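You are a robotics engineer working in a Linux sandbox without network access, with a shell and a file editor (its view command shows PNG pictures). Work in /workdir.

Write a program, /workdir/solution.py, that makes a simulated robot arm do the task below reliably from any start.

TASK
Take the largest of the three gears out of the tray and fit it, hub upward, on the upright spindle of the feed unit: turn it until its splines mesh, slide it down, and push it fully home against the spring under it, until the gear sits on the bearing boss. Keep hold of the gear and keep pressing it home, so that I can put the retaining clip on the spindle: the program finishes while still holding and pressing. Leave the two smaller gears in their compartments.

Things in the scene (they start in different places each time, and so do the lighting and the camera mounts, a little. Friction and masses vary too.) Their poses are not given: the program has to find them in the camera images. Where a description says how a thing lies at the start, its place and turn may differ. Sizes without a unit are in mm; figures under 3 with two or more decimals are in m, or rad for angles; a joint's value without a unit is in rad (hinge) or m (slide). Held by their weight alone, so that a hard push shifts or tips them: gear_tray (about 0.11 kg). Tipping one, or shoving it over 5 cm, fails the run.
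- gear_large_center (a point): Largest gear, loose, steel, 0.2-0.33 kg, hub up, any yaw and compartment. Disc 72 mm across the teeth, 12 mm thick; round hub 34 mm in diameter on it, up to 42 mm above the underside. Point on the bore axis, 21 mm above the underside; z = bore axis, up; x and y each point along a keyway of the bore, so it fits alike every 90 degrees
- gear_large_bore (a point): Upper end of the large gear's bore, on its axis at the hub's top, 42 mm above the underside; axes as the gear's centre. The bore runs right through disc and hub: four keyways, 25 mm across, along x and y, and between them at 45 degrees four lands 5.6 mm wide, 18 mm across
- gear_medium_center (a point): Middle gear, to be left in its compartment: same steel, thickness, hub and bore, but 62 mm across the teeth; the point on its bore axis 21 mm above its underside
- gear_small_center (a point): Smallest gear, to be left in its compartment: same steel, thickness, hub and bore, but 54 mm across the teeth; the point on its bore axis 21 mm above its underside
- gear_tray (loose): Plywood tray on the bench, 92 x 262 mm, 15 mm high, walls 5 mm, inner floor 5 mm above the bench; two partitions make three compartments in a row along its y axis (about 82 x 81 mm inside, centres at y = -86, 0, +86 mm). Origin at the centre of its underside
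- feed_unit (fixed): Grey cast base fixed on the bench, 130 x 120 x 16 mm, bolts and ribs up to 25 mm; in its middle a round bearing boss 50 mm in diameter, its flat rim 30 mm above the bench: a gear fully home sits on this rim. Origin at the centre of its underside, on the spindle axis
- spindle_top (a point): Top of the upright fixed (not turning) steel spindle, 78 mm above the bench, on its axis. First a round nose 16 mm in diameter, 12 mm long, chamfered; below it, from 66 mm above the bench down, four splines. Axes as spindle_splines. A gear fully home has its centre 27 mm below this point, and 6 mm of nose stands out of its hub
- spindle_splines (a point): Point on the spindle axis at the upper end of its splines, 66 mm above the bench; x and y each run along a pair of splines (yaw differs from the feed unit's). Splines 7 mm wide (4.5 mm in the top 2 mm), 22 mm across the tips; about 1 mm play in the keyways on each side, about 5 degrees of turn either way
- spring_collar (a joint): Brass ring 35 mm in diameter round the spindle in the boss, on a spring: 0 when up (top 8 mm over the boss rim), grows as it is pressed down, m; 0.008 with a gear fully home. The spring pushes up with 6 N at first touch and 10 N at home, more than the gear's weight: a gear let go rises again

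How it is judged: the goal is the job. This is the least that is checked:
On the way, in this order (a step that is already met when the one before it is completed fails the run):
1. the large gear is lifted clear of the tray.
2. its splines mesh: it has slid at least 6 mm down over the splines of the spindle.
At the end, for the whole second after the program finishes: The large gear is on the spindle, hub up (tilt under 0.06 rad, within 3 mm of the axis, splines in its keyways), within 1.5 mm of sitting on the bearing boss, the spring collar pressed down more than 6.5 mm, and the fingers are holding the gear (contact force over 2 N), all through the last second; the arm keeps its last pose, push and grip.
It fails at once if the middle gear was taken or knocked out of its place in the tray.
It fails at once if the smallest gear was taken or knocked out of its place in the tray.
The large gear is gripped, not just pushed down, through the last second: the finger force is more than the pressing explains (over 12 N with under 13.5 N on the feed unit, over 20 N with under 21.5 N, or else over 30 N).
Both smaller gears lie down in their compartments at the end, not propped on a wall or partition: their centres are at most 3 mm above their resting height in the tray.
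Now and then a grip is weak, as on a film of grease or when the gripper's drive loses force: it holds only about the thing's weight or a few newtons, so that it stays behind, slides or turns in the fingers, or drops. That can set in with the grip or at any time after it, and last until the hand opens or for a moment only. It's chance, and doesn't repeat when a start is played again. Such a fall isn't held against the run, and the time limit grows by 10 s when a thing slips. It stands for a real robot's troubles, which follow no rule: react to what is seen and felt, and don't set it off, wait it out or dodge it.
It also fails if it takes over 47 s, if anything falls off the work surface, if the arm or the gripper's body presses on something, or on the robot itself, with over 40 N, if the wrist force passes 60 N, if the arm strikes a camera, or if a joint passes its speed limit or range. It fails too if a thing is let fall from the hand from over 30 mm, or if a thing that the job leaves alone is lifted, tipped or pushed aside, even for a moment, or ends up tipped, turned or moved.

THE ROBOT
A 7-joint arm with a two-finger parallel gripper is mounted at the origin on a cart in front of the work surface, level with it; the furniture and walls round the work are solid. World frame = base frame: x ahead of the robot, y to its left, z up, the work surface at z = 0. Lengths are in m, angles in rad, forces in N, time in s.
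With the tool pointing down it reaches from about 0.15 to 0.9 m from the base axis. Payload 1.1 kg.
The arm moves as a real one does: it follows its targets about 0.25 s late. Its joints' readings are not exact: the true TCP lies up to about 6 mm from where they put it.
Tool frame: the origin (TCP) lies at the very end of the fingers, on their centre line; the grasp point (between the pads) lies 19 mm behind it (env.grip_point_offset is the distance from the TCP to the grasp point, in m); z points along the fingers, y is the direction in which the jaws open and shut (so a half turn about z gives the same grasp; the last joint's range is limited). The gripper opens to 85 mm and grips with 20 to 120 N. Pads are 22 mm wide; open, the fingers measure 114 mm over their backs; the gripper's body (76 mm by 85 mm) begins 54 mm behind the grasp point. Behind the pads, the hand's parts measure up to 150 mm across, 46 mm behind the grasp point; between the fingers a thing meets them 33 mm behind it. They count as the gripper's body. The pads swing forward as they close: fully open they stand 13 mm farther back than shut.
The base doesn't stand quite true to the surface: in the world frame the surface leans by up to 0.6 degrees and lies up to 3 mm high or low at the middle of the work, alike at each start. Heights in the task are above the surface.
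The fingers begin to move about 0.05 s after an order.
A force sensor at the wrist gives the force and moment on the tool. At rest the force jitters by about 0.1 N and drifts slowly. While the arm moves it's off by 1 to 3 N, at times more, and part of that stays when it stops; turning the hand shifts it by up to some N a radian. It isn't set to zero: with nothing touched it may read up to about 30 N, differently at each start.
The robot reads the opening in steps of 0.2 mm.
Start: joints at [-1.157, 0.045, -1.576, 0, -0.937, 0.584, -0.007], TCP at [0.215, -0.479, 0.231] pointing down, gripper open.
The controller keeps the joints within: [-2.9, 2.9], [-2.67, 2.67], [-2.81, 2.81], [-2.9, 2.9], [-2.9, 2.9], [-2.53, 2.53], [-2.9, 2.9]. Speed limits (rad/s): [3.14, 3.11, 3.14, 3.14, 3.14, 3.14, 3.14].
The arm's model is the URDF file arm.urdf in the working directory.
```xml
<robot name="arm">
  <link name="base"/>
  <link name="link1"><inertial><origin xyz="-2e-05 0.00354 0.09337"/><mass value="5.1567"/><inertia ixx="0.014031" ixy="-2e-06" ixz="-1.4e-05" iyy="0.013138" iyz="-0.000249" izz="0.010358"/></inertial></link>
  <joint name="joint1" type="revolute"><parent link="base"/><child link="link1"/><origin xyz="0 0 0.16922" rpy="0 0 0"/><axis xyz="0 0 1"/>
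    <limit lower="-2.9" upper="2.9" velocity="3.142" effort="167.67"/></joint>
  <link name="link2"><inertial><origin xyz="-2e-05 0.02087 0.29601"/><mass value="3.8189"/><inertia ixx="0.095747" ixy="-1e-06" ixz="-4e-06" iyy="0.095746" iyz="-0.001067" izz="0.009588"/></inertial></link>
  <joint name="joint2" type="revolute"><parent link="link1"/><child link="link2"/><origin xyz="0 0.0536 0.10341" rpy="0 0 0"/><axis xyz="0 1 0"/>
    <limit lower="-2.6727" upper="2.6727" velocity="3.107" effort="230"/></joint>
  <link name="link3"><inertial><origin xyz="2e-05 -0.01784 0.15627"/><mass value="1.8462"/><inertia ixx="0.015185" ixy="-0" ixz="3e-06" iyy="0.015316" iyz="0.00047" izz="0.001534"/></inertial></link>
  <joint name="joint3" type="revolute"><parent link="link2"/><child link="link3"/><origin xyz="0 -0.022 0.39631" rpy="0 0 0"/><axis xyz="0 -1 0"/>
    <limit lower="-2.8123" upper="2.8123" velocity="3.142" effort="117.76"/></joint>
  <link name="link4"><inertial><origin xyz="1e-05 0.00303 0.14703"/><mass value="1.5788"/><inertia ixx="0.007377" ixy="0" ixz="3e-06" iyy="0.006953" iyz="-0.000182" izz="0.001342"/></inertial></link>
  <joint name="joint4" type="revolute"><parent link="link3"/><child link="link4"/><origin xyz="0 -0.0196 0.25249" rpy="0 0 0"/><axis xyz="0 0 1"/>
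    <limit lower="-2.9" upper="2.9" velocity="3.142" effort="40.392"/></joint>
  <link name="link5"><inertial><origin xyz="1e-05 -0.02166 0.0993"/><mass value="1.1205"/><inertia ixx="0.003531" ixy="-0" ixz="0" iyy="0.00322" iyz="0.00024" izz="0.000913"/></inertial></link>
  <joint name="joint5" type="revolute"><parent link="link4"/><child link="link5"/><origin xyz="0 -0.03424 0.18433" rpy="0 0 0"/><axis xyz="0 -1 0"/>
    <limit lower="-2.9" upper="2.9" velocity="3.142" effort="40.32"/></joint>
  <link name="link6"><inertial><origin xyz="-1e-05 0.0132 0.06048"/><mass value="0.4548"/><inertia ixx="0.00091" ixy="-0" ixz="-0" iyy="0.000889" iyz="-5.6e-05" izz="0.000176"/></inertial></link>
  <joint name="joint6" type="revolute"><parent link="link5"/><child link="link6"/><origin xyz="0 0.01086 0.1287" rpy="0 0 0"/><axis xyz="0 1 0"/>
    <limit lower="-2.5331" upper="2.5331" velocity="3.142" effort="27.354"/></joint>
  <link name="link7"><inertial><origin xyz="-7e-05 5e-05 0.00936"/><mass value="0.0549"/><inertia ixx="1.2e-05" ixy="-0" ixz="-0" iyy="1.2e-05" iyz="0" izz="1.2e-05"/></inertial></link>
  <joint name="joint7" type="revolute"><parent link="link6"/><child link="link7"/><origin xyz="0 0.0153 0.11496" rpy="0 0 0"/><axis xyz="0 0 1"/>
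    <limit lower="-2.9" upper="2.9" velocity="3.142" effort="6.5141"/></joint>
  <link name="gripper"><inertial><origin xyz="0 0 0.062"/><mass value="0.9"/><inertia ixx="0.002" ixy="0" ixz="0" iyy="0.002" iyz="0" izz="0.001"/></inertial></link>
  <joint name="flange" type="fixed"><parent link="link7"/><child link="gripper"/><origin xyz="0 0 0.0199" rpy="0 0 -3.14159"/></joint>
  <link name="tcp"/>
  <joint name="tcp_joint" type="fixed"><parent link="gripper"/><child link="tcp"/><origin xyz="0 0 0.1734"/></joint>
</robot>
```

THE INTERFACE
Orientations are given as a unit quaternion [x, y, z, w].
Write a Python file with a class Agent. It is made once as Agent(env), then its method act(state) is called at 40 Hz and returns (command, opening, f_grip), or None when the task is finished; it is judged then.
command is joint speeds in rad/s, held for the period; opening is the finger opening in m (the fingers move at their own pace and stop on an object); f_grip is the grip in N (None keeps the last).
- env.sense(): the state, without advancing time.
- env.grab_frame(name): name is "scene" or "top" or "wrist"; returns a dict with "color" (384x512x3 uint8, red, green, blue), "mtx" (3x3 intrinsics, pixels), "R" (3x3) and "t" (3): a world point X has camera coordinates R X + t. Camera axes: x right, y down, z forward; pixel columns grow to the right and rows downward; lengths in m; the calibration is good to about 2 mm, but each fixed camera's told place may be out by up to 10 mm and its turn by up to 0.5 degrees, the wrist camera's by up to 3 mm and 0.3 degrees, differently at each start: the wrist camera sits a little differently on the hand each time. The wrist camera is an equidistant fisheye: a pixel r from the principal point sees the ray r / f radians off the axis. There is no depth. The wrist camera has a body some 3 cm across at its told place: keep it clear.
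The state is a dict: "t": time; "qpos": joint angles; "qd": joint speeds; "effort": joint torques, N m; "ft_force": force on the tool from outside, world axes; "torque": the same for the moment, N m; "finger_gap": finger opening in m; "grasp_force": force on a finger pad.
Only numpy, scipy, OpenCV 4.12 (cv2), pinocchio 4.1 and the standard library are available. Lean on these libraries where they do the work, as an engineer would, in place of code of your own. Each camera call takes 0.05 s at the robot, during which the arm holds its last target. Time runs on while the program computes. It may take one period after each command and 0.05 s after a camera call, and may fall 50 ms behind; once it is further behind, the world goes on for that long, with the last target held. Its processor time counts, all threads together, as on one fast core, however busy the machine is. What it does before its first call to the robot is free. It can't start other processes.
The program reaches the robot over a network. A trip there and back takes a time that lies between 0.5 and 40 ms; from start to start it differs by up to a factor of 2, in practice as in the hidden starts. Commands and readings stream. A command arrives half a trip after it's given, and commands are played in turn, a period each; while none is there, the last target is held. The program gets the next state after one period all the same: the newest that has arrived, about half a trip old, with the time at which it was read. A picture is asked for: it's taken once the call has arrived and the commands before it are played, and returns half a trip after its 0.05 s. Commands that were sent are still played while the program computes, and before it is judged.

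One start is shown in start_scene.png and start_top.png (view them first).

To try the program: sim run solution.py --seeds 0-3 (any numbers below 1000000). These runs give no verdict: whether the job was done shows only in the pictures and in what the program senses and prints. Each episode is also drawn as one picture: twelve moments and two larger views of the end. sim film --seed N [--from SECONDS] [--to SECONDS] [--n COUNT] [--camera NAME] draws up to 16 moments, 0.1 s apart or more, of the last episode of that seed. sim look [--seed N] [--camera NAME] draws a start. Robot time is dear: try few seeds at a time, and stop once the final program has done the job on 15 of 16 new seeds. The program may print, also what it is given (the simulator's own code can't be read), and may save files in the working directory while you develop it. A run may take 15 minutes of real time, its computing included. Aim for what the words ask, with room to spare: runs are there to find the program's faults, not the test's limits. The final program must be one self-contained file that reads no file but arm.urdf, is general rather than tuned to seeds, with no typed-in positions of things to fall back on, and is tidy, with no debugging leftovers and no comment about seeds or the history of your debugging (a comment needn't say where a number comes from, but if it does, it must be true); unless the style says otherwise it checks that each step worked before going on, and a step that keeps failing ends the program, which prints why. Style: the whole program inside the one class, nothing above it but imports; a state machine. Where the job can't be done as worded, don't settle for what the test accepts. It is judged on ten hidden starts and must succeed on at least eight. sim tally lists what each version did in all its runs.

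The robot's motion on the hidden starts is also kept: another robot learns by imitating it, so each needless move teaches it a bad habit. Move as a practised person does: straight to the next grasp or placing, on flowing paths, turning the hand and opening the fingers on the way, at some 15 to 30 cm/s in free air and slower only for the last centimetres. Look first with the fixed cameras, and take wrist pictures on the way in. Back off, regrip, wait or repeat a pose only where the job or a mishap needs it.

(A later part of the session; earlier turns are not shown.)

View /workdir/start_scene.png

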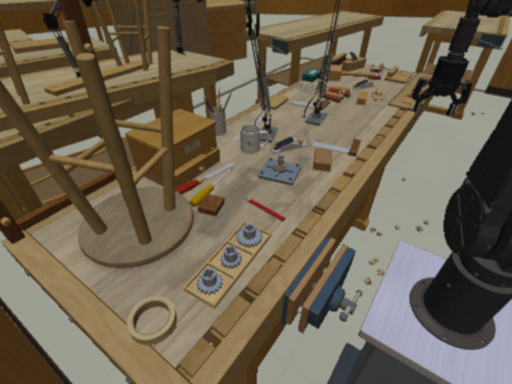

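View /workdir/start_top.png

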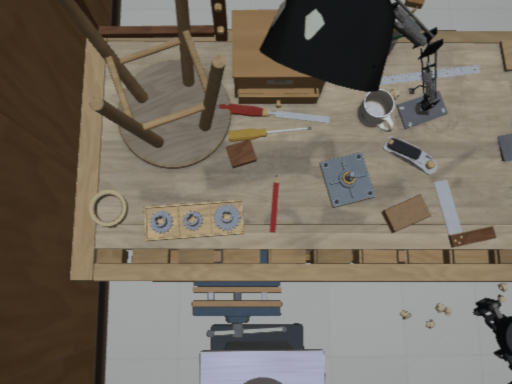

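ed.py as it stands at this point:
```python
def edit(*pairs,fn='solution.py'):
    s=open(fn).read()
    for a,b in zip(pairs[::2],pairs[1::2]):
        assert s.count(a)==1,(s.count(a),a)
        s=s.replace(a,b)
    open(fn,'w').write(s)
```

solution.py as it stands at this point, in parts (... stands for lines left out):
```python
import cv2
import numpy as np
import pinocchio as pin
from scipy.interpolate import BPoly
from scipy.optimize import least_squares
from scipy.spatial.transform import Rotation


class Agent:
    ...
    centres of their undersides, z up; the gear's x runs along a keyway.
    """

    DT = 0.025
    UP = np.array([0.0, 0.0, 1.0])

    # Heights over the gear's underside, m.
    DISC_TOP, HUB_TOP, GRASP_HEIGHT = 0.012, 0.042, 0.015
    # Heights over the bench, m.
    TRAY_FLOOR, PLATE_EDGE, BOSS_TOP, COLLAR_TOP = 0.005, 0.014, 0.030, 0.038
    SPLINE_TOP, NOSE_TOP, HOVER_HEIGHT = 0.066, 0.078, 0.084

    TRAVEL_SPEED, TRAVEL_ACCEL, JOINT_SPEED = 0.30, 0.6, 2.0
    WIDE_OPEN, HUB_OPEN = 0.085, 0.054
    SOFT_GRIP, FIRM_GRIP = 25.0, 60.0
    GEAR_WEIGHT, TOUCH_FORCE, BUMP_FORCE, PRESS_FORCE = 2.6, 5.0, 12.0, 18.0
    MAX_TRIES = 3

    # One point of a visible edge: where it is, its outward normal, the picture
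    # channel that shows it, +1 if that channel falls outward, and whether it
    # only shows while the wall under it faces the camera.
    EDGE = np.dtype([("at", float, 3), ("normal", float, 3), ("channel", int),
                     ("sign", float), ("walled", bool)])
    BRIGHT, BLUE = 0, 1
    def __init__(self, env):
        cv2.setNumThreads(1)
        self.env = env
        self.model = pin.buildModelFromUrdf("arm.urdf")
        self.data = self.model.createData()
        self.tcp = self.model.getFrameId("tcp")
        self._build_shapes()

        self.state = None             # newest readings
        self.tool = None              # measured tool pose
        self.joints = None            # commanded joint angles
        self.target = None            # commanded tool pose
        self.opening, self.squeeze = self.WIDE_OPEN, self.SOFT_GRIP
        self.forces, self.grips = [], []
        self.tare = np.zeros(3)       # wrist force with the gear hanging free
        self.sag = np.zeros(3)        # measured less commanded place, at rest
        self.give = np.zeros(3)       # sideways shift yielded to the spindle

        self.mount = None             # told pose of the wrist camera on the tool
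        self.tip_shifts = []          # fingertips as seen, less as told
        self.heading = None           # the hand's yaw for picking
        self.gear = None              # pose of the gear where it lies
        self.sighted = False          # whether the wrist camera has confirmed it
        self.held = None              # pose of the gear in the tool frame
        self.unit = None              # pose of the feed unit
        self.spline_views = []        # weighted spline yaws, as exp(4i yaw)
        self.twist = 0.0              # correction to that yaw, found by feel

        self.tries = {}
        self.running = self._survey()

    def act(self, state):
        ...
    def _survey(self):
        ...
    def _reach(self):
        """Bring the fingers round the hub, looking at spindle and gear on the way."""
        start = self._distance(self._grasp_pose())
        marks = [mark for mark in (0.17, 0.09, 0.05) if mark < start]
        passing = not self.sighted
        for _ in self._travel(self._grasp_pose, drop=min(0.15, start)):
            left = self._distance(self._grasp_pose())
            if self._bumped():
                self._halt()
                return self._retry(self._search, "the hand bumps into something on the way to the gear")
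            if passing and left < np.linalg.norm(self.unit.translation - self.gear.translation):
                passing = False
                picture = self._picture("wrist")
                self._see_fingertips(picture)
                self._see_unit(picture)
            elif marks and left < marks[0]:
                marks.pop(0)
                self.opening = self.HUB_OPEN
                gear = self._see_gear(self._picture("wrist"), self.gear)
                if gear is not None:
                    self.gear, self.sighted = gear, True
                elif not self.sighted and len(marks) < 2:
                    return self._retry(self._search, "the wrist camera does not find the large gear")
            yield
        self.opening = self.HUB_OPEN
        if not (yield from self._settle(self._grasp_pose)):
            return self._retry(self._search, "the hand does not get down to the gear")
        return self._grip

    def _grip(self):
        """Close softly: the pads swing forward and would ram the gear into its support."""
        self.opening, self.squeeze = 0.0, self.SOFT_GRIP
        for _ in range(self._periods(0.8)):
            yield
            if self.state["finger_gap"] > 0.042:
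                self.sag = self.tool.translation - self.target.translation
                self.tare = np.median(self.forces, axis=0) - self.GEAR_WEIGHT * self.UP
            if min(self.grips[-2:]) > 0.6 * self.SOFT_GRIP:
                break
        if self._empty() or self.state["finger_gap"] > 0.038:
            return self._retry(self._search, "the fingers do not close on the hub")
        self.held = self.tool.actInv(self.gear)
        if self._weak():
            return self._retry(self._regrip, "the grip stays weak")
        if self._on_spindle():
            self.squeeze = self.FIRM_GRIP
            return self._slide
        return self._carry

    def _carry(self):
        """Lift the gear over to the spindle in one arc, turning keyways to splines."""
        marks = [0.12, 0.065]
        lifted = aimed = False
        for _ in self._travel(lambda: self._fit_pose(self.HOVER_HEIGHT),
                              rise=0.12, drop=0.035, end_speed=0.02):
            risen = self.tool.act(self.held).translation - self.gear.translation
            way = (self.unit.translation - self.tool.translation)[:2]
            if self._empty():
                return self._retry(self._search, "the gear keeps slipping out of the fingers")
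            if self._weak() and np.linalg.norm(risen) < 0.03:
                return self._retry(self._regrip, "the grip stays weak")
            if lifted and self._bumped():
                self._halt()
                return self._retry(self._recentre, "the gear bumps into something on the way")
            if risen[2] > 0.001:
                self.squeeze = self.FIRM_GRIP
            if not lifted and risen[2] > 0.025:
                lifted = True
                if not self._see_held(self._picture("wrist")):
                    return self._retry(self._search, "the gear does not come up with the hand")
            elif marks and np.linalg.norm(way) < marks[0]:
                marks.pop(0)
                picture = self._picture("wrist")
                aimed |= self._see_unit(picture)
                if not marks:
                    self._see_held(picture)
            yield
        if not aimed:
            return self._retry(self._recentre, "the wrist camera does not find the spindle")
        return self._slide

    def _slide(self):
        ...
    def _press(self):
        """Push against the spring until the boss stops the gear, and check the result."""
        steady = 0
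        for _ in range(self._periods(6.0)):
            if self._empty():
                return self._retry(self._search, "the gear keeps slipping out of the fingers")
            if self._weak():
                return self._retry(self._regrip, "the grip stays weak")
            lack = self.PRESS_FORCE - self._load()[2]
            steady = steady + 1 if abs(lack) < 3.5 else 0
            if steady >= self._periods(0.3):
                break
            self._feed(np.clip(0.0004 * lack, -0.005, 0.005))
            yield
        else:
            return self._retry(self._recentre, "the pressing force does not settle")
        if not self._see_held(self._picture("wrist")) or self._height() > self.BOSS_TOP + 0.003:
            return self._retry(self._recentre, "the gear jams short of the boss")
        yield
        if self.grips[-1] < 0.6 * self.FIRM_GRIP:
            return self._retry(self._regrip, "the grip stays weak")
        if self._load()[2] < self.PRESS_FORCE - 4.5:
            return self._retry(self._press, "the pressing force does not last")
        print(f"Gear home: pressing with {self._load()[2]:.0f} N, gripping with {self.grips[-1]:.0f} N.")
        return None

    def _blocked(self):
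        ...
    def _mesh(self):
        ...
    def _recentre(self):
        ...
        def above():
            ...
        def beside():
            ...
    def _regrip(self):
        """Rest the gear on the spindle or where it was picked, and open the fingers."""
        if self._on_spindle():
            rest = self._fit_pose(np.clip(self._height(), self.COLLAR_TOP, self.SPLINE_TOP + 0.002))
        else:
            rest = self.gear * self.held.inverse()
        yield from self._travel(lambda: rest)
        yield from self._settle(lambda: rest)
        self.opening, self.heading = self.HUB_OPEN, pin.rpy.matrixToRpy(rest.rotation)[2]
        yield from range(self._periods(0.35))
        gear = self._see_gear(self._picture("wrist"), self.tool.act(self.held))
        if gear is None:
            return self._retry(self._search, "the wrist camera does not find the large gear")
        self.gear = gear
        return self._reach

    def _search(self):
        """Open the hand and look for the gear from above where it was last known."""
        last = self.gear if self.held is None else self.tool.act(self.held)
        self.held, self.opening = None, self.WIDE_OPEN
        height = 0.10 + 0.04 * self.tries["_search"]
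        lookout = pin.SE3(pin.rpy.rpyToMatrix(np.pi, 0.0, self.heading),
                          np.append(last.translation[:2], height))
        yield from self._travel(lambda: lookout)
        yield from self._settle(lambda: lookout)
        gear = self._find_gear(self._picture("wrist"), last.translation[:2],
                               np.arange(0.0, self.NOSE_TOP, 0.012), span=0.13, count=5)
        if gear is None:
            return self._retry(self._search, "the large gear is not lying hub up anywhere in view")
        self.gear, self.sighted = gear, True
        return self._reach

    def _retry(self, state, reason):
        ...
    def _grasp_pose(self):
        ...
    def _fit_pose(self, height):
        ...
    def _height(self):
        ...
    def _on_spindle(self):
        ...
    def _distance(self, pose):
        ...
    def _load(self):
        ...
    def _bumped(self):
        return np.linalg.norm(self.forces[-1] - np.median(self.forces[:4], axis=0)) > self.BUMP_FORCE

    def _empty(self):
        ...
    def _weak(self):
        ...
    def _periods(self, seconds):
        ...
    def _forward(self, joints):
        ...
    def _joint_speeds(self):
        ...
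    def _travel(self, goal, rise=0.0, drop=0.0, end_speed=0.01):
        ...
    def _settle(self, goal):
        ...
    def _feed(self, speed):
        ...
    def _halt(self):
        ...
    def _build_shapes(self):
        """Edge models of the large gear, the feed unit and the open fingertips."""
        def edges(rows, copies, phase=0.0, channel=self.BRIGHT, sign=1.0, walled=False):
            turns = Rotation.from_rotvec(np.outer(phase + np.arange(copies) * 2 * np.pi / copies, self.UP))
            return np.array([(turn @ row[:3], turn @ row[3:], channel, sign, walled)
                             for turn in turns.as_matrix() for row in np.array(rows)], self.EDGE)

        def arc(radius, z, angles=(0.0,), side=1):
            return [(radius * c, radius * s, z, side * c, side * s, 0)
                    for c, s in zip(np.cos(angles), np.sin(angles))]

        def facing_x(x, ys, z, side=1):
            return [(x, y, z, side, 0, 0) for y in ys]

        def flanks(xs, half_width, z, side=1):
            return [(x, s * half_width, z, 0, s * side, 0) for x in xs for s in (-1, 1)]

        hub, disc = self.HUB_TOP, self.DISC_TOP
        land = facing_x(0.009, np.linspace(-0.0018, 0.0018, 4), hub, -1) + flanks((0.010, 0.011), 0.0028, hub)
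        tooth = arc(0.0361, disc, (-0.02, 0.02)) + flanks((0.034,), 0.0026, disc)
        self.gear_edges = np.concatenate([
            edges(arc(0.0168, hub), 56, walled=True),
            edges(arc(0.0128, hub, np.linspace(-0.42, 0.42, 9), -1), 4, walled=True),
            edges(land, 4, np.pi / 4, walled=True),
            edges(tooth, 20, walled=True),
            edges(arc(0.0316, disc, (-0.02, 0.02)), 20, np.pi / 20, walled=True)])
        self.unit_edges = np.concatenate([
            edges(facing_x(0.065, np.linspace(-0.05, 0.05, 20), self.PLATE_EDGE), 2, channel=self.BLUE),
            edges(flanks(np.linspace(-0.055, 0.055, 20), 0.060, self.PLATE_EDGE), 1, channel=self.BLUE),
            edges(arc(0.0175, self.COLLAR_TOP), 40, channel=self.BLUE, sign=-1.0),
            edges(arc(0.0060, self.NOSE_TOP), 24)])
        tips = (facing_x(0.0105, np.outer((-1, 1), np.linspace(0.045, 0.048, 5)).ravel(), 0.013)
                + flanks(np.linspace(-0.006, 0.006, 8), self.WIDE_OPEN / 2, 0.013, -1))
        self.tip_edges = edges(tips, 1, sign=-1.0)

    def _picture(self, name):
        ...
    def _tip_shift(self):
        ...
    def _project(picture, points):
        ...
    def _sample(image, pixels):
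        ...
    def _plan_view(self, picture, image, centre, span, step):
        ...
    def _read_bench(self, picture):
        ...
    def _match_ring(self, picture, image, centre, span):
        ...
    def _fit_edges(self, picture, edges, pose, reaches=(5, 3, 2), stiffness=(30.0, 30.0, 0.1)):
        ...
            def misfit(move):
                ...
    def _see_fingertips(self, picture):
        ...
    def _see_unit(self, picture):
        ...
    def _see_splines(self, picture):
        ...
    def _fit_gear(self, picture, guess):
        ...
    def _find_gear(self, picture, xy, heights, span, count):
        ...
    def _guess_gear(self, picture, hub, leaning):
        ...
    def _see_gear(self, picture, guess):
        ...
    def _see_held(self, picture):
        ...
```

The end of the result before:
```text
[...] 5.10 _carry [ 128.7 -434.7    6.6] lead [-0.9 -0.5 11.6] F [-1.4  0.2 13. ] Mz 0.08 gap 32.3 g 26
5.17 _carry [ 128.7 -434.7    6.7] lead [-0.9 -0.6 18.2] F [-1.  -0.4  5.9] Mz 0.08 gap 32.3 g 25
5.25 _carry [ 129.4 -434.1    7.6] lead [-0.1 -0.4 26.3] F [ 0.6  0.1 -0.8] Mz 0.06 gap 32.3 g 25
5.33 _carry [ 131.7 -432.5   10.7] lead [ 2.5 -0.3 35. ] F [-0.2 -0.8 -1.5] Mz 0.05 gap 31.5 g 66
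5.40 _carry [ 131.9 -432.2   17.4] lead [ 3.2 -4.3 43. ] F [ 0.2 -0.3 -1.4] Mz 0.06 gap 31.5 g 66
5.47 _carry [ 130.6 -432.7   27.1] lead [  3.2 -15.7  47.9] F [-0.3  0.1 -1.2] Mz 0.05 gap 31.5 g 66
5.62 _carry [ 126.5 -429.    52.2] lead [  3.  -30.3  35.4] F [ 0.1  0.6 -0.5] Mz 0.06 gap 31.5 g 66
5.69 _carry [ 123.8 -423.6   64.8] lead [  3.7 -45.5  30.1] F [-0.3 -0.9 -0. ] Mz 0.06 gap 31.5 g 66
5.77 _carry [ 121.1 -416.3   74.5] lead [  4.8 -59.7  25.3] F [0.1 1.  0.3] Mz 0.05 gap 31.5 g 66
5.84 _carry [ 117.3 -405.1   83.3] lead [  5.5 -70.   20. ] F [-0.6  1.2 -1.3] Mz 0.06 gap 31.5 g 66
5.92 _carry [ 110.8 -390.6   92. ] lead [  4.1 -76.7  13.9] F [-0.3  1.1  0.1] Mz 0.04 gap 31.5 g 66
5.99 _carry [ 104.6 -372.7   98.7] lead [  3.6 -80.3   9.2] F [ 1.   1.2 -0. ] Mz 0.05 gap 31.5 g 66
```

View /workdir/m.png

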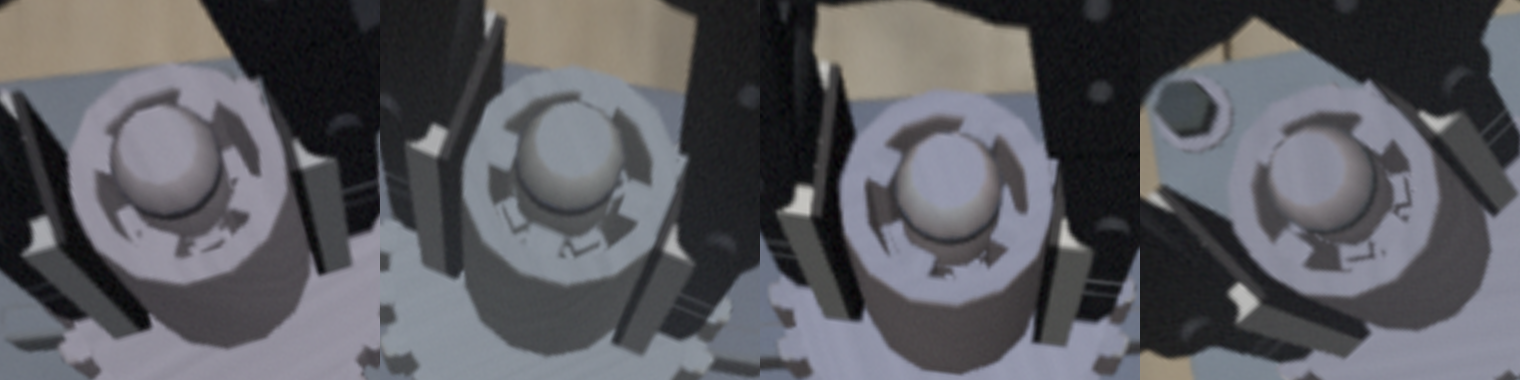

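```bash
cd /workdir; python3 - <<'E'
from ed import edit
edit('0.012, 0.042, 0.015','0.012, 0.042, 0.014',
'facing_x(0.0105,','facing_x(0.0095,','self.WIDE_OPEN / 2, 0.013','0.043, 0.013',
'(0.17, 0.09, 0.05)','(0.145, 0.09, 0.05)',
'MAX_TRIES = 3','MAX_TRIES = 4',
'0.10 + 0.04 * self','0.08 + 0.03 * self',
'''        return np.linalg.norm(self.forces[-1] - np.median(self.forces[:4], axis=0)) > self.BUMP_FORCE''',
'''        return np.linalg.norm(self._load()) > self.BUMP_FORCE''',
'''        passing = not self.sighted
''','''        passing = not self.sighted
        self.tare = np.median(self.forces, axis=0)
''',
'# wrist force with the gear hanging free','# wrist force with nothing touched',
'elif marks and np.linalg.norm(way)','elif lifted and marks and np.linalg.norm(way)',
'self._weak() and np.linalg.norm(risen) < 0.03','self._weak() and np.linalg.norm(risen[:2]) < 0.02',
'''        if not self._see_held(self._picture("wrist")) or self._height() > self.BOSS_TOP + 0.003:
''','''        if not self._see_home(self._picture("wrist")):
''',
'''        if self._on_spindle():
            rest = self._fit_pose(np.clip(self._height(), self.COLLAR_TOP, self.SPLINE_TOP + 0.002))
        else:
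            rest = self.gear * self.held.inverse()
        yield from self._travel(lambda: rest)
        yield from self._settle(lambda: rest)
''','''        self._halt()
        yield
        self._see_held(self._picture("wrist"))
        if self._on_spindle():
            rest, drop = self._fit_pose(max(self._height(), self.COLLAR_TOP)), 0.0
        else:
            rest, drop = self.gear * self.held.inverse(), self.target.translation[2] - self.gear.translation[2]
        for _ in chain(self._travel(lambda: rest, drop=drop), self._settle(lambda: rest)):
            if self._empty():
                return self._retry(self._search, "the gear keeps slipping out of the fingers")
            if drop and self._bumped():
                self._halt()
                break
            yield
''',
'self.target.translation[2] - self.gear.translation[2]','0.0',
'''            rest, drop = self.gear * self.held.inverse(), 0.0
''','''            rest = self.gear * self.held.inverse()
            drop = abs(self.target.translation[2] - rest.translation[2])
''',
'import cv2\n','from itertools import chain\n\nimport cv2\n')
open('solution.py','a').write('''
    def _see_home(self, picture):
        """Whether the gear sits on the boss, judged against the plate in the same picture."""
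        if not self._see_held(picture):
            return False
        outline = self.unit_edges[self.unit_edges["at"][:, 2] == self.PLATE_EDGE]
        plate, agreement = self._fit_edges(picture, outline, self.unit, stiffness=(1e3, 1e3, 0.1))
        if agreement.mean() > 0.6:
            return plate.actInv(picture["tool"] * self.held).translation[2] < self.BOSS_TOP + 0.0015
        return self._height() < self.BOSS_TOP + 0.003
''')
E
cat > faulttail.py <<'E'

Dev=Agent
class Agent(Dev):
    fault=None;t0=None;used=False
    def _fit_pose(s,h):
        T=super()._fit_pose(h)
        if s.fault and s.fault[0]=='xy' and '_recentre' not in s.tries: T.translation[0]+=s.fault[1]
        return T
    def _see_splines(s,p):
        n=len(s.spline_views);super()._see_splines(p)
        if s.fault[0]=='yaw' and len(s.spline_views)>n: s.spline_views[-1]*=np.exp(4j*np.radians(s.fault[1]))
    def act(s,st):
        f=s.fault
        if f and f[0]=='weak' and not s.used and s.held is not None:
            if s.t0 is None and s.running.__name__==f[1] and f[2]<s._height()<f[3]: s.t0=st['t'];print('FAULT on')
            if s.t0 is not None:
                st=dict(st,grasp_force=3.)
                if s.opening>0: s.used=True
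        r=super().act(st)
        if s.fault is None: s.fault=FAULTS[int(s.pics[0]['color'].sum())];print('FAULT',s.fault)
        if r and f and f[0]=='drop' and s.held is not None:
            d=(s.tool*s.held).translation-s.gear.translation
            if s.t0 is None and np.linalg.norm(d)>f[1]: s.t0=st['t'];print('FAULT on')
            if s.t0 is not None and st['t']<s.t0+f[2]: r=(r[0],.038,r[2])
        return r
E
(cat solution.py devtail.py faulttail.py; echo "FAULTS={66237453:('yaw',30),64484789:('xy',.005),63326294:('drop',.002,.5),61367147:('drop',.2,.25),64645619:('weak','_press',0,.035),65185982:('weak','_carry',.02,1),62583593:('drop',.15,.25)}") | sed 's/FAULTS\[int(s.pics\[0\]\[.color.\].sum())\]/FAULTS[min(FAULTS,key=lambda k:abs(k-int(s.pics[0]["color"].sum())))]/' > fault.py; sim run fault.py --seeds 3-9 | grep -v "splines \[\|unit q"
```

```text
seed 3: ran (28.3 s, 0.12 s of it while the program computed)
  peaks (forces smoothed over 0.04 s; joint_speed as a share of its limit): {'wrist_N': 21.93, 'joint_speed': 0.29}
  printed:
      0.00 tips q=1.00/1.00 [-0.07 -0.37 -1.31] [180.   0.   0.]
    0.00 _reach
    FAULT ('yaw', 30)
      2.08 tips q=0.92/0.92 [-0.32  0.06  0.95] [180.  -0.   0.]
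      2.72 gear q=0.94/1.00 [532.53  86.91   7.76] [ -0.29  -0.15 -19.9 ]
      2.98 gear q=0.95/1.00 [532.16  86.49   6.53] [ -0.49  -0.34 -20.01]
      3.23 gear q=0.95/1.00 [532.18  85.95   6.91] [ -0.2   -0.62 -20.  ]
    3.95 _grip
    4.20 _carry
      4.88 gear q=0.91/0.96 [ 0.81  0.32 14.2 ] [179.98  -0.22 -62.32]
      6.02 gear q=0.91/0.96 [ 0.84  0.26 14.15] [-180.     -0.16  -62.27]
    6.48 _slide
    7.66 _blocked
      7.68 gear q=0.90/0.96 [ 0.83  0.32 14.15] [179.91  -0.2  -62.3 ]
      RETRY _mesh the splines do not mesh
    7.68 _mesh
    23.58 _slide
    24.28 _press
      25.83 gear q=0.88/0.96 [ 1.2   0.3  14.18] [179.29   0.14 -62.47]
    Gear home: pressing with 18 N, gripping with 61 N.
    25.93 after
    END load [-2.62  2.26 18.24] grip 61.48185644298792 h 0.03132365886779678 give [-0.58  0.26  0.  ] sag [0.85 0.06 1.29] tips [-0.23 -0.34 -0.83]
    /workdir/data/r_66237453.pkl
seed 4: ran (16.61 s, 0.19 s of it while the program computed)
  peaks (forces smoothed over 0.04 s; joint_speed as a share of its limit): {'wrist_N': 16.01, 'joint_speed': 0.43}
  printed:
      0.00 tips q=1.00/1.00 [ 0.79 -0.48  1.9 ] [-180.   -0.   -0.]
    0.00 _reach
    FAULT ('xy', 0.005)
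      2.14 tips q=0.88/0.88 [-0.63  0.11  1.18] [180.  -0.  -0.]
      3.28 gear q=0.91/0.97 [516.75 259.56   7.91] [ -0.35  -0.18 -29.59]
      3.52 gear q=0.96/0.96 [516.76 259.35   7.09] [ -0.27  -0.02 -29.32]
      3.82 gear q=0.93/1.00 [516.69 258.71   7.43] [ -0.14  -0.03 -29.53]
    4.53 _grip
    4.78 _carry
      5.46 gear q=0.88/0.93 [ 1.41  0.05 14.72] [179.87   0.19 -56.25]
      7.04 gear q=0.91/0.96 [ 1.35  0.08 14.64] [179.95   0.07 -56.47]
    7.51 _slide
    8.11 _blocked
      8.13 gear q=0.93/1.00 [ 1.03 -0.02 14.64] [-179.5    -0.08  -56.35]
      RETRY _recentre the bore does not go over the spindle's nose
    8.13 _recentre
      9.68 gear q=0.92/0.96 [ 1.33 -0.04 14.54] [-179.9     0.15  -56.3 ]
    10.47 _slide
    12.52 _press
      14.14 gear q=0.87/0.96 [ 1.48 -0.03 14.46] [179.87   0.29 -56.34]
    Gear home: pressing with 18 N, gripping with 62 N.
    14.23 after
    END load [-3.31  2.26 18.62] grip 62.24737912416458 h 0.031078509339976586 give [-0.07  0.01  0.  ] sag [0.75 0.64 1.35] tips [ 0.48 -0.43  2.48]
    /workdir/data/r_64484789.pkl
seed 5: ran (15.15 s, 0.14 s of it while the program computed)
  peaks (forces smoothed over 0.04 s; joint_speed as a share of its limit): {'wrist_N': 30.56, 'joint_speed': 0.35}
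  printed:
      0.00 tips q=0.88/0.88 [2.1  0.27 0.85] [180.   0.   0.]
    0.00 _reach
    FAULT ('drop', 0.002, 0.5)
      2.41 tips q=0.85/0.85 [-2.96 -1.35  7.3 ] [180.  -0.   0.]
      3.03 gear q=0.97/1.00 [549.94 170.5    7.4 ] [-0.    0.26 18.73]
      3.31 gear q=0.96/0.96 [549.78 170.24   6.37] [-0.32  0.19 18.48]
      3.59 gear q=0.97/1.00 [549.92 169.77   6.71] [-0.4  -0.15 18.55]
    4.33 _grip
    4.58 _carry
    FAULT on
      RETRY _regrip the grip stays weak
    5.17 _regrip
      5.20 gear q=0.21/0.19 [ 3.09  1.85 12.  ] [ 179.06   -3.63 -118.76]
      5.20 gear q=0.93/1.00 [ 1.57  0.29 38.54] [-179.88   -0.09 -115.48]
      5.90 gear q=0.41/0.13 [ 6.53 -0.2  34.07] [ 174.01    2.14 -116.52]
      5.90 gear q=0.97/1.00 [ 0.58  4.65 40.7 ] [-179.9    -0.68 -114.88]
    5.90 _reach
    6.80 _grip
    7.05 _carry
      7.72 gear q=0.91/0.95 [ 0.61  0.07 15.02] [ 179.98    0.17 -114.64]
      8.83 gear q=0.90/1.00 [ 0.67  0.06 14.83] [-180.      0.18 -114.86]
    9.37 _slide
    11.42 _press
      12.67 gear q=0.86/0.96 [ 0.92  0.16 14.74] [ 179.6    -0.17 -114.69]
    Gear home: pressing with 19 N, gripping with 62 N.
    12.77 after
    END load [-2.8   2.   19.26] grip 61.61302543245256 h 0.03186387010019851 give [-0.02  0.    0.  ] sag [0.64 0.25 1.33] tips [2.1  0.27 0.85]
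    /workdir/data/r_63326294.pkl
seed 6: ran (17.1 s, 0.28 s of it while the program computed)
  peaks (forces smoothed over 0.04 s; joint_speed as a share of its limit): {'wrist_N': 15.65, 'joint_speed': 0.28}
  printed:
      0.00 tips q=1.00/1.00 [ 0.01  0.47 -2.46] [180.  -0.   0.]
    0.00 _reach
    FAULT ('drop', 0.2, 0.25)
      1.92 tips q=0.92/0.92 [-0.49  0.03  1.  ] [180.  -0.   0.]
      2.92 gear q=0.87/0.96 [536.99 133.39   7.43] [-0.51  0.04 22.25]
      3.17 gear q=0.96/0.96 [536.7  133.18   6.63] [-0.26 -0.15 22.33]
      3.46 gear q=0.96/1.00 [536.67 132.33   7.2 ] [-0.44 -0.29 22.34]
    4.15 _grip
    4.40 _carry
      5.08 gear q=0.91/0.95 [ 0.88  0.03 14.28] [-179.96    0.09 -102.34]
    FAULT on
      RETRY _search the gear keeps slipping out of the fingers
    6.38 _search
      7.40 gear q=0.99/1.00 [ 571.59 -147.49    2.16] [-0.59 -0.57 40.1 ]
    7.40 _reach
      8.03 gear q=0.98/1.00 [ 571.62 -147.66    1.92] [-0.61 -0.36 40.04]
      8.34 gear q=0.99/1.00 [ 571.66 -148.17    2.57] [-0.47 -0.3  40.11]
    9.01 _grip
    9.26 _carry
      9.93 gear q=0.91/1.00 [ 0.9  -0.04 14.5 ] [ 179.66    0.11 -120.85]
      10.52 gear q=0.90/1.00 [ 0.95  0.02 14.46] [ 179.69   -0.02 -120.78]
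    10.98 _slide
    13.03 _press
      14.63 gear q=0.84/1.00 [ 1.12  0.01 14.4 ] [ 179.32   -0.23 -120.71]
    Gear home: pressing with 17 N, gripping with 62 N.
    14.72 after
    END load [-3.22  2.56 17.53] grip 61.580946296453476 h 0.03156529796490914 give [-0.08  0.02  0.  ] sag [0.85 0.13 1.29] tips [-0.23  0.48 -1.96]
    /workdir/data/r_61367147.pkl
seed 7: ran (16.37 s)
  peaks (forces smoothed over 0.04 s; joint_speed as a share of its limit): {'wrist_N': 18.74, 'joint_speed': 0.31}
  printed:
      0.00 tips q=1.00/1.00 [-0.11 -1.27 -0.94] [-180.    0.   -0.]
    0.00 _reach
    FAULT ('weak', '_press', 0, 0.035)
      2.22 tips q=1.00/1.00 [-0.2   0.07  1.01] [-180.   -0.   -0.]
      2.51 gear q=0.92/0.88 [515.91  76.05   8.01] [-0.23 -0.09 23.01]
      2.80 gear q=0.96/1.00 [515.7   75.62   7.2 ] [-0.24 -0.05 23.05]
      3.07 gear q=0.96/1.00 [515.76  74.99   7.35] [-0.33 -0.03 23.05]
    3.76 _grip
    4.01 _carry
      4.68 gear q=0.93/1.00 [ 0.66 -0.03 14.85] [-180.      0.19 -108.79]
      5.52 gear q=0.93/1.00 [ 0.74 -0.05 14.89] [ 179.95    0.14 -108.77]
    6.01 _slide
    8.06 _press
    FAULT on
      RETRY _regrip the grip stays weak
    8.43 _regrip
      8.46 gear q=0.93/1.00 [ 0.9  -0.06 14.73] [ 179.66    0.1  -108.79]
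      10.10 gear q=0.93/0.96 [ 0.91 -1.34 10.59] [ 179.      0.14 -109.21]
    10.10 _reach
    10.47 _grip
    10.72 _press
      13.92 gear q=0.87/1.00 [ 0.32 -0.04 15.  ] [ 179.37   -0.04 -109.18]
    Gear home: pressing with 19 N, gripping with 60 N.
    14.00 after
    END load [-5.75 -0.49 20.46] grip 60.515528339892626 h 0.03130409588555408 give [-1.49 -0.03  0.  ] sag [ 0.09 -0.25  0.92] tips [-0.21 -1.24 -0.43]
    /workdir/data/r_64645619.pkl
seed 8: ran (16.38 s, 0.33 s of it while the program computed)
  peaks (forces smoothed over 0.04 s; joint_speed as a share of its limit): {'wrist_N': 23.0, 'joint_speed': 0.48}
  printed:
      0.00 tips q=1.00/1.00 [-0.48 -1.47 -1.33] [-180.   -0.   -0.]
    0.00 _reach
    FAULT ('weak', '_carry', 0.02, 1)
      1.95 tips q=1.00/1.00 [-0.28  0.07  1.06] [180.  -0.   0.]
      3.22 gear q=0.76/1.00 [489.39 212.3    7.1 ] [ -0.38  -0.34 -36.36]
      3.48 gear q=0.96/1.00 [488.96 211.87   6.18] [ -0.24  -0.29 -36.19]
      3.75 gear q=0.95/1.00 [488.96 211.03   6.36] [ -0.12  -0.41 -36.12]
    4.44 _grip
    4.69 _carry
    FAULT on
      RETRY _regrip the grip stays weak
    5.34 _regrip
      5.37 gear q=0.93/0.96 [ 1.04  0.17 13.66] [179.84  -0.18 -35.71]
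      6.71 gear q=0.92/1.00 [ 1.23  0.55 12.81] [179.65  -0.55 -35.03]
    6.71 _reach
    6.97 _grip
    7.22 _carry
      7.88 gear q=0.93/1.00 [ 0.79  0.03 13.14] [-179.95    0.05  -35.32]
      9.58 gear q=0.95/1.00 [ 0.89 -0.13 13.1 ] [-179.8     0.21  -35.15]
    10.07 _slide
    12.30 _press
      13.93 gear q=0.89/1.00 [ 1.09  0.05 12.86] [179.83   0.31 -35.25]
    Gear home: pressing with 20 N, gripping with 65 N.
    14.01 after
    END load [-6.74  6.06 23.1 ] grip 65.0951286884083 h 0.032827605604426796 give [-2.26  0.81  0.  ] sag [-0.63  0.23 -1.82] tips [-0.63 -1.43 -0.8 ]
    /workdir/data/r_65185982.pkl
seed 9: ran (14.32 s, 0.62 s of it while the program computed)
  peaks (forces smoothed over 0.04 s; joint_speed as a share of its limit): {'wrist_N': 11.32, 'joint_speed': 0.35}
  printed:
      0.00 tips q=1.00/1.00 [-0.32  0.81 -0.76] [180.  -0.   0.]
    0.00 _reach
    FAULT ('drop', 0.15, 0.25)
      2.08 tips q=0.92/0.92 [-0.02 -0.01  0.97] [180.  -0.   0.]
      3.27 gear q=0.92/1.00 [540.81 263.69   7.3 ] [ -0.21  -0.42 -35.06]
      3.52 gear q=0.97/1.00 [540.12 262.89   7.53] [ -0.28   0.02 -34.59]
      3.81 gear q=0.96/1.00 [540.37 262.32   7.13] [ -0.07  -0.49 -35.06]
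    4.53 _grip
    4.78 _carry
      5.45 gear q=0.93/1.00 [ 1.2  -0.02 13.65] [-179.93    0.2   -44.79]
    FAULT on
      RETRY _search the gear keeps slipping out of the fingers
    6.52 _search
      7.82 gear q=0.60/0.27 [514.36 103.69  -2.78] [ 6.05 -0.04  9.63]
      7.82 gear q=0.62/0.59 [504.68 117.02 -15.11] [12.46  6.08  6.14]
      7.82 gear q=0.27/0.31 [540.94  57.33  45.  ] [ 6.35 -3.36 28.04]
      7.82 gear q=0.26/0.19 [545.54  68.42  46.18] [ 17.11 -18.01  29.18]
      7.82 gear q=0.18/0.13 [539.41 109.91   6.2 ] [-3.39 -2.84 15.66]
      7.82 gear q=0.17/0.07 [559.8  110.97  18.74] [  2.44 -27.    14.2 ]
      7.82 gear q=0.00/0.00 [448.44  17.35  64.69] [-2.29  3.97 54.42]
      7.82 gear q=0.07/0.03 [435.98   7.7   70.38] [-0.71 26.98 45.39]
      7.82 gear q=0.15/0.18 [663.47 167.76  37.72] [ -1.82  -2.58 -27.84]
      7.82 gear q=0.17/0.18 [657.33 150.9   54.62] [ -0.07  -2.25 -25.57]
      RETRY _search the large gear is not lying hub up anywhere in view
      9.88 gear q=0.22/0.00 [540.36 170.09  68.76] [-11.2   -1.12  -5.67]
      9.88 gear q=0.15/0.19 [538.64 160.05  79.25] [-27.43   3.49  -3.7 ]
      9.88 gear q=0.16/0.16 [466.58 203.36  43.94] [  0.26  -0.48 -54.81]
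      9.88 gear q=0.11/0.33 [462.32 215.72  -4.98] [ 19.31   0.85 -44.28]
      9.88 gear q=0.76/0.00 [526.31 172.96   5.15] [-0.27  0.6  17.64]
      9.88 gear q=0.69/0.50 [520.88 178.03   5.04] [ 9.08  5.8  17.29]
      9.88 gear q=0.00/0.00 [596.37 211.32   0.  ] [ 0.   -0.    0.12]
      9.88 gear q=0.00/0.00 [612.18 221.05   4.33] [ 14.44 -22.15  -2.72]
      9.88 gear q=0.13/0.03 [638.64 369.36  71.05] [ 5.94 -9.13 -7.64]
      9.88 gear q=0.24/0.18 [650.48 403.79  55.53] [ 22.47 -18.96   5.5 ]
      RETRY _search the large gear is not lying hub up anywhere in view
      10.81 gear q=0.24/0.00 [540.95 184.65  68.25] [  4.26  -0.9  -15.03]
      10.81 gear q=0.22/0.23 [546.87 177.11  60.87] [-0.43 -9.12 -9.37]
      10.81 gear q=0.09/0.33 [451.36 199.27  -5.58] [ 0.07  0.14 17.62]
      10.81 gear q=0.13/0.38 [463.9  208.43  -4.18] [  0.71 -17.31  14.18]
      10.81 gear q=0.00/0.00 [526.54 172.66  50.62] [ -5.03   2.86 -30.46]
      10.81 gear q=0.25/0.06 [520.26 186.49  44.19] [  8.52  21.17 -27.95]
      10.81 gear q=0.13/0.00 [537.87 320.06 100.7 ] [5.34 0.57 3.41]
      10.81 gear q=0.15/0.03 [515.27 315.99  78.46] [-19.57  24.16  -0.44]
      10.81 gear q=0.00/0.00 [597.37 212.32   0.  ] [ 0.   -0.    1.57]
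      10.81 gear q=0.00/0.00 [604.83 203.62   1.6 ] [-12.44  -9.9    2.66]
      RETRY _search the large gear is not lying hub up anywhere in view
      11.76 gear q=0.61/0.00 [528.08 180.07   8.82] [ 8.24 -4.   16.69]
      11.76 gear q=0.24/0.05 [523.19 164.37  65.59] [-18.13  22.92   7.83]
      11.76 gear q=0.12/0.29 [459.96 200.03  16.33] [-1.17 -2.61 24.31]
      11.76 gear q=0.10/0.33 [472.08 218.33   6.97] [ 11.38 -35.18  15.58]
      11.76 gear q=0.12/0.14 [556.3  371.53  89.32] [1.27 2.52 6.42]
      11.76 gear q=0.13/0.16 [559.43 386.48  92.74] [25.18  2.74  9.5 ]
      11.76 gear q=0.00/0.00 [597.37 213.32   0.  ] [ 0.   -0.    5.33]
      11.76 gear q=0.00/0.00 [615.1  229.87   7.71] [ 23.38 -27.19  -0.39]
      11.76 gear q=0.15/0.03 [407.7  388.91  47.21] [  2.66   5.14 -39.27]
      11.76 gear q=0.13/0.03 [436.04 391.32  63.62] [ 24.67  -5.19 -40.4 ]
      RETRY _search the large gear is not lying hub up anywhere in view
    Stopped: the large gear is not lying hub up anywhere in view.
    11.76 after
    END load [ 0.02 -0.32  2.48] grip 0.0 h None give [0. 0. 0.] sag [0.78 0.34 1.32] tips [-0.33  0.81 -0.28]
    /workdir/data/r_62583593.pkl
seed 3 drawn, picture: /workdir/pics/film_18_3.png
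seed 4 drawn, picture: /workdir/pics/film_18_4.png
seed 5 drawn, picture: /workdir/pics/film_18_5.png
seed 6 drawn, picture: /workdir/pics/film_18_6.png
seed 7 drawn, picture: /workdir/pics/film_18_7.png
seed 8 drawn, picture: /workdir/pics/film_18_8.png
seed 9 drawn, picture: /workdir/pics/film_18_9.png
7 run
```

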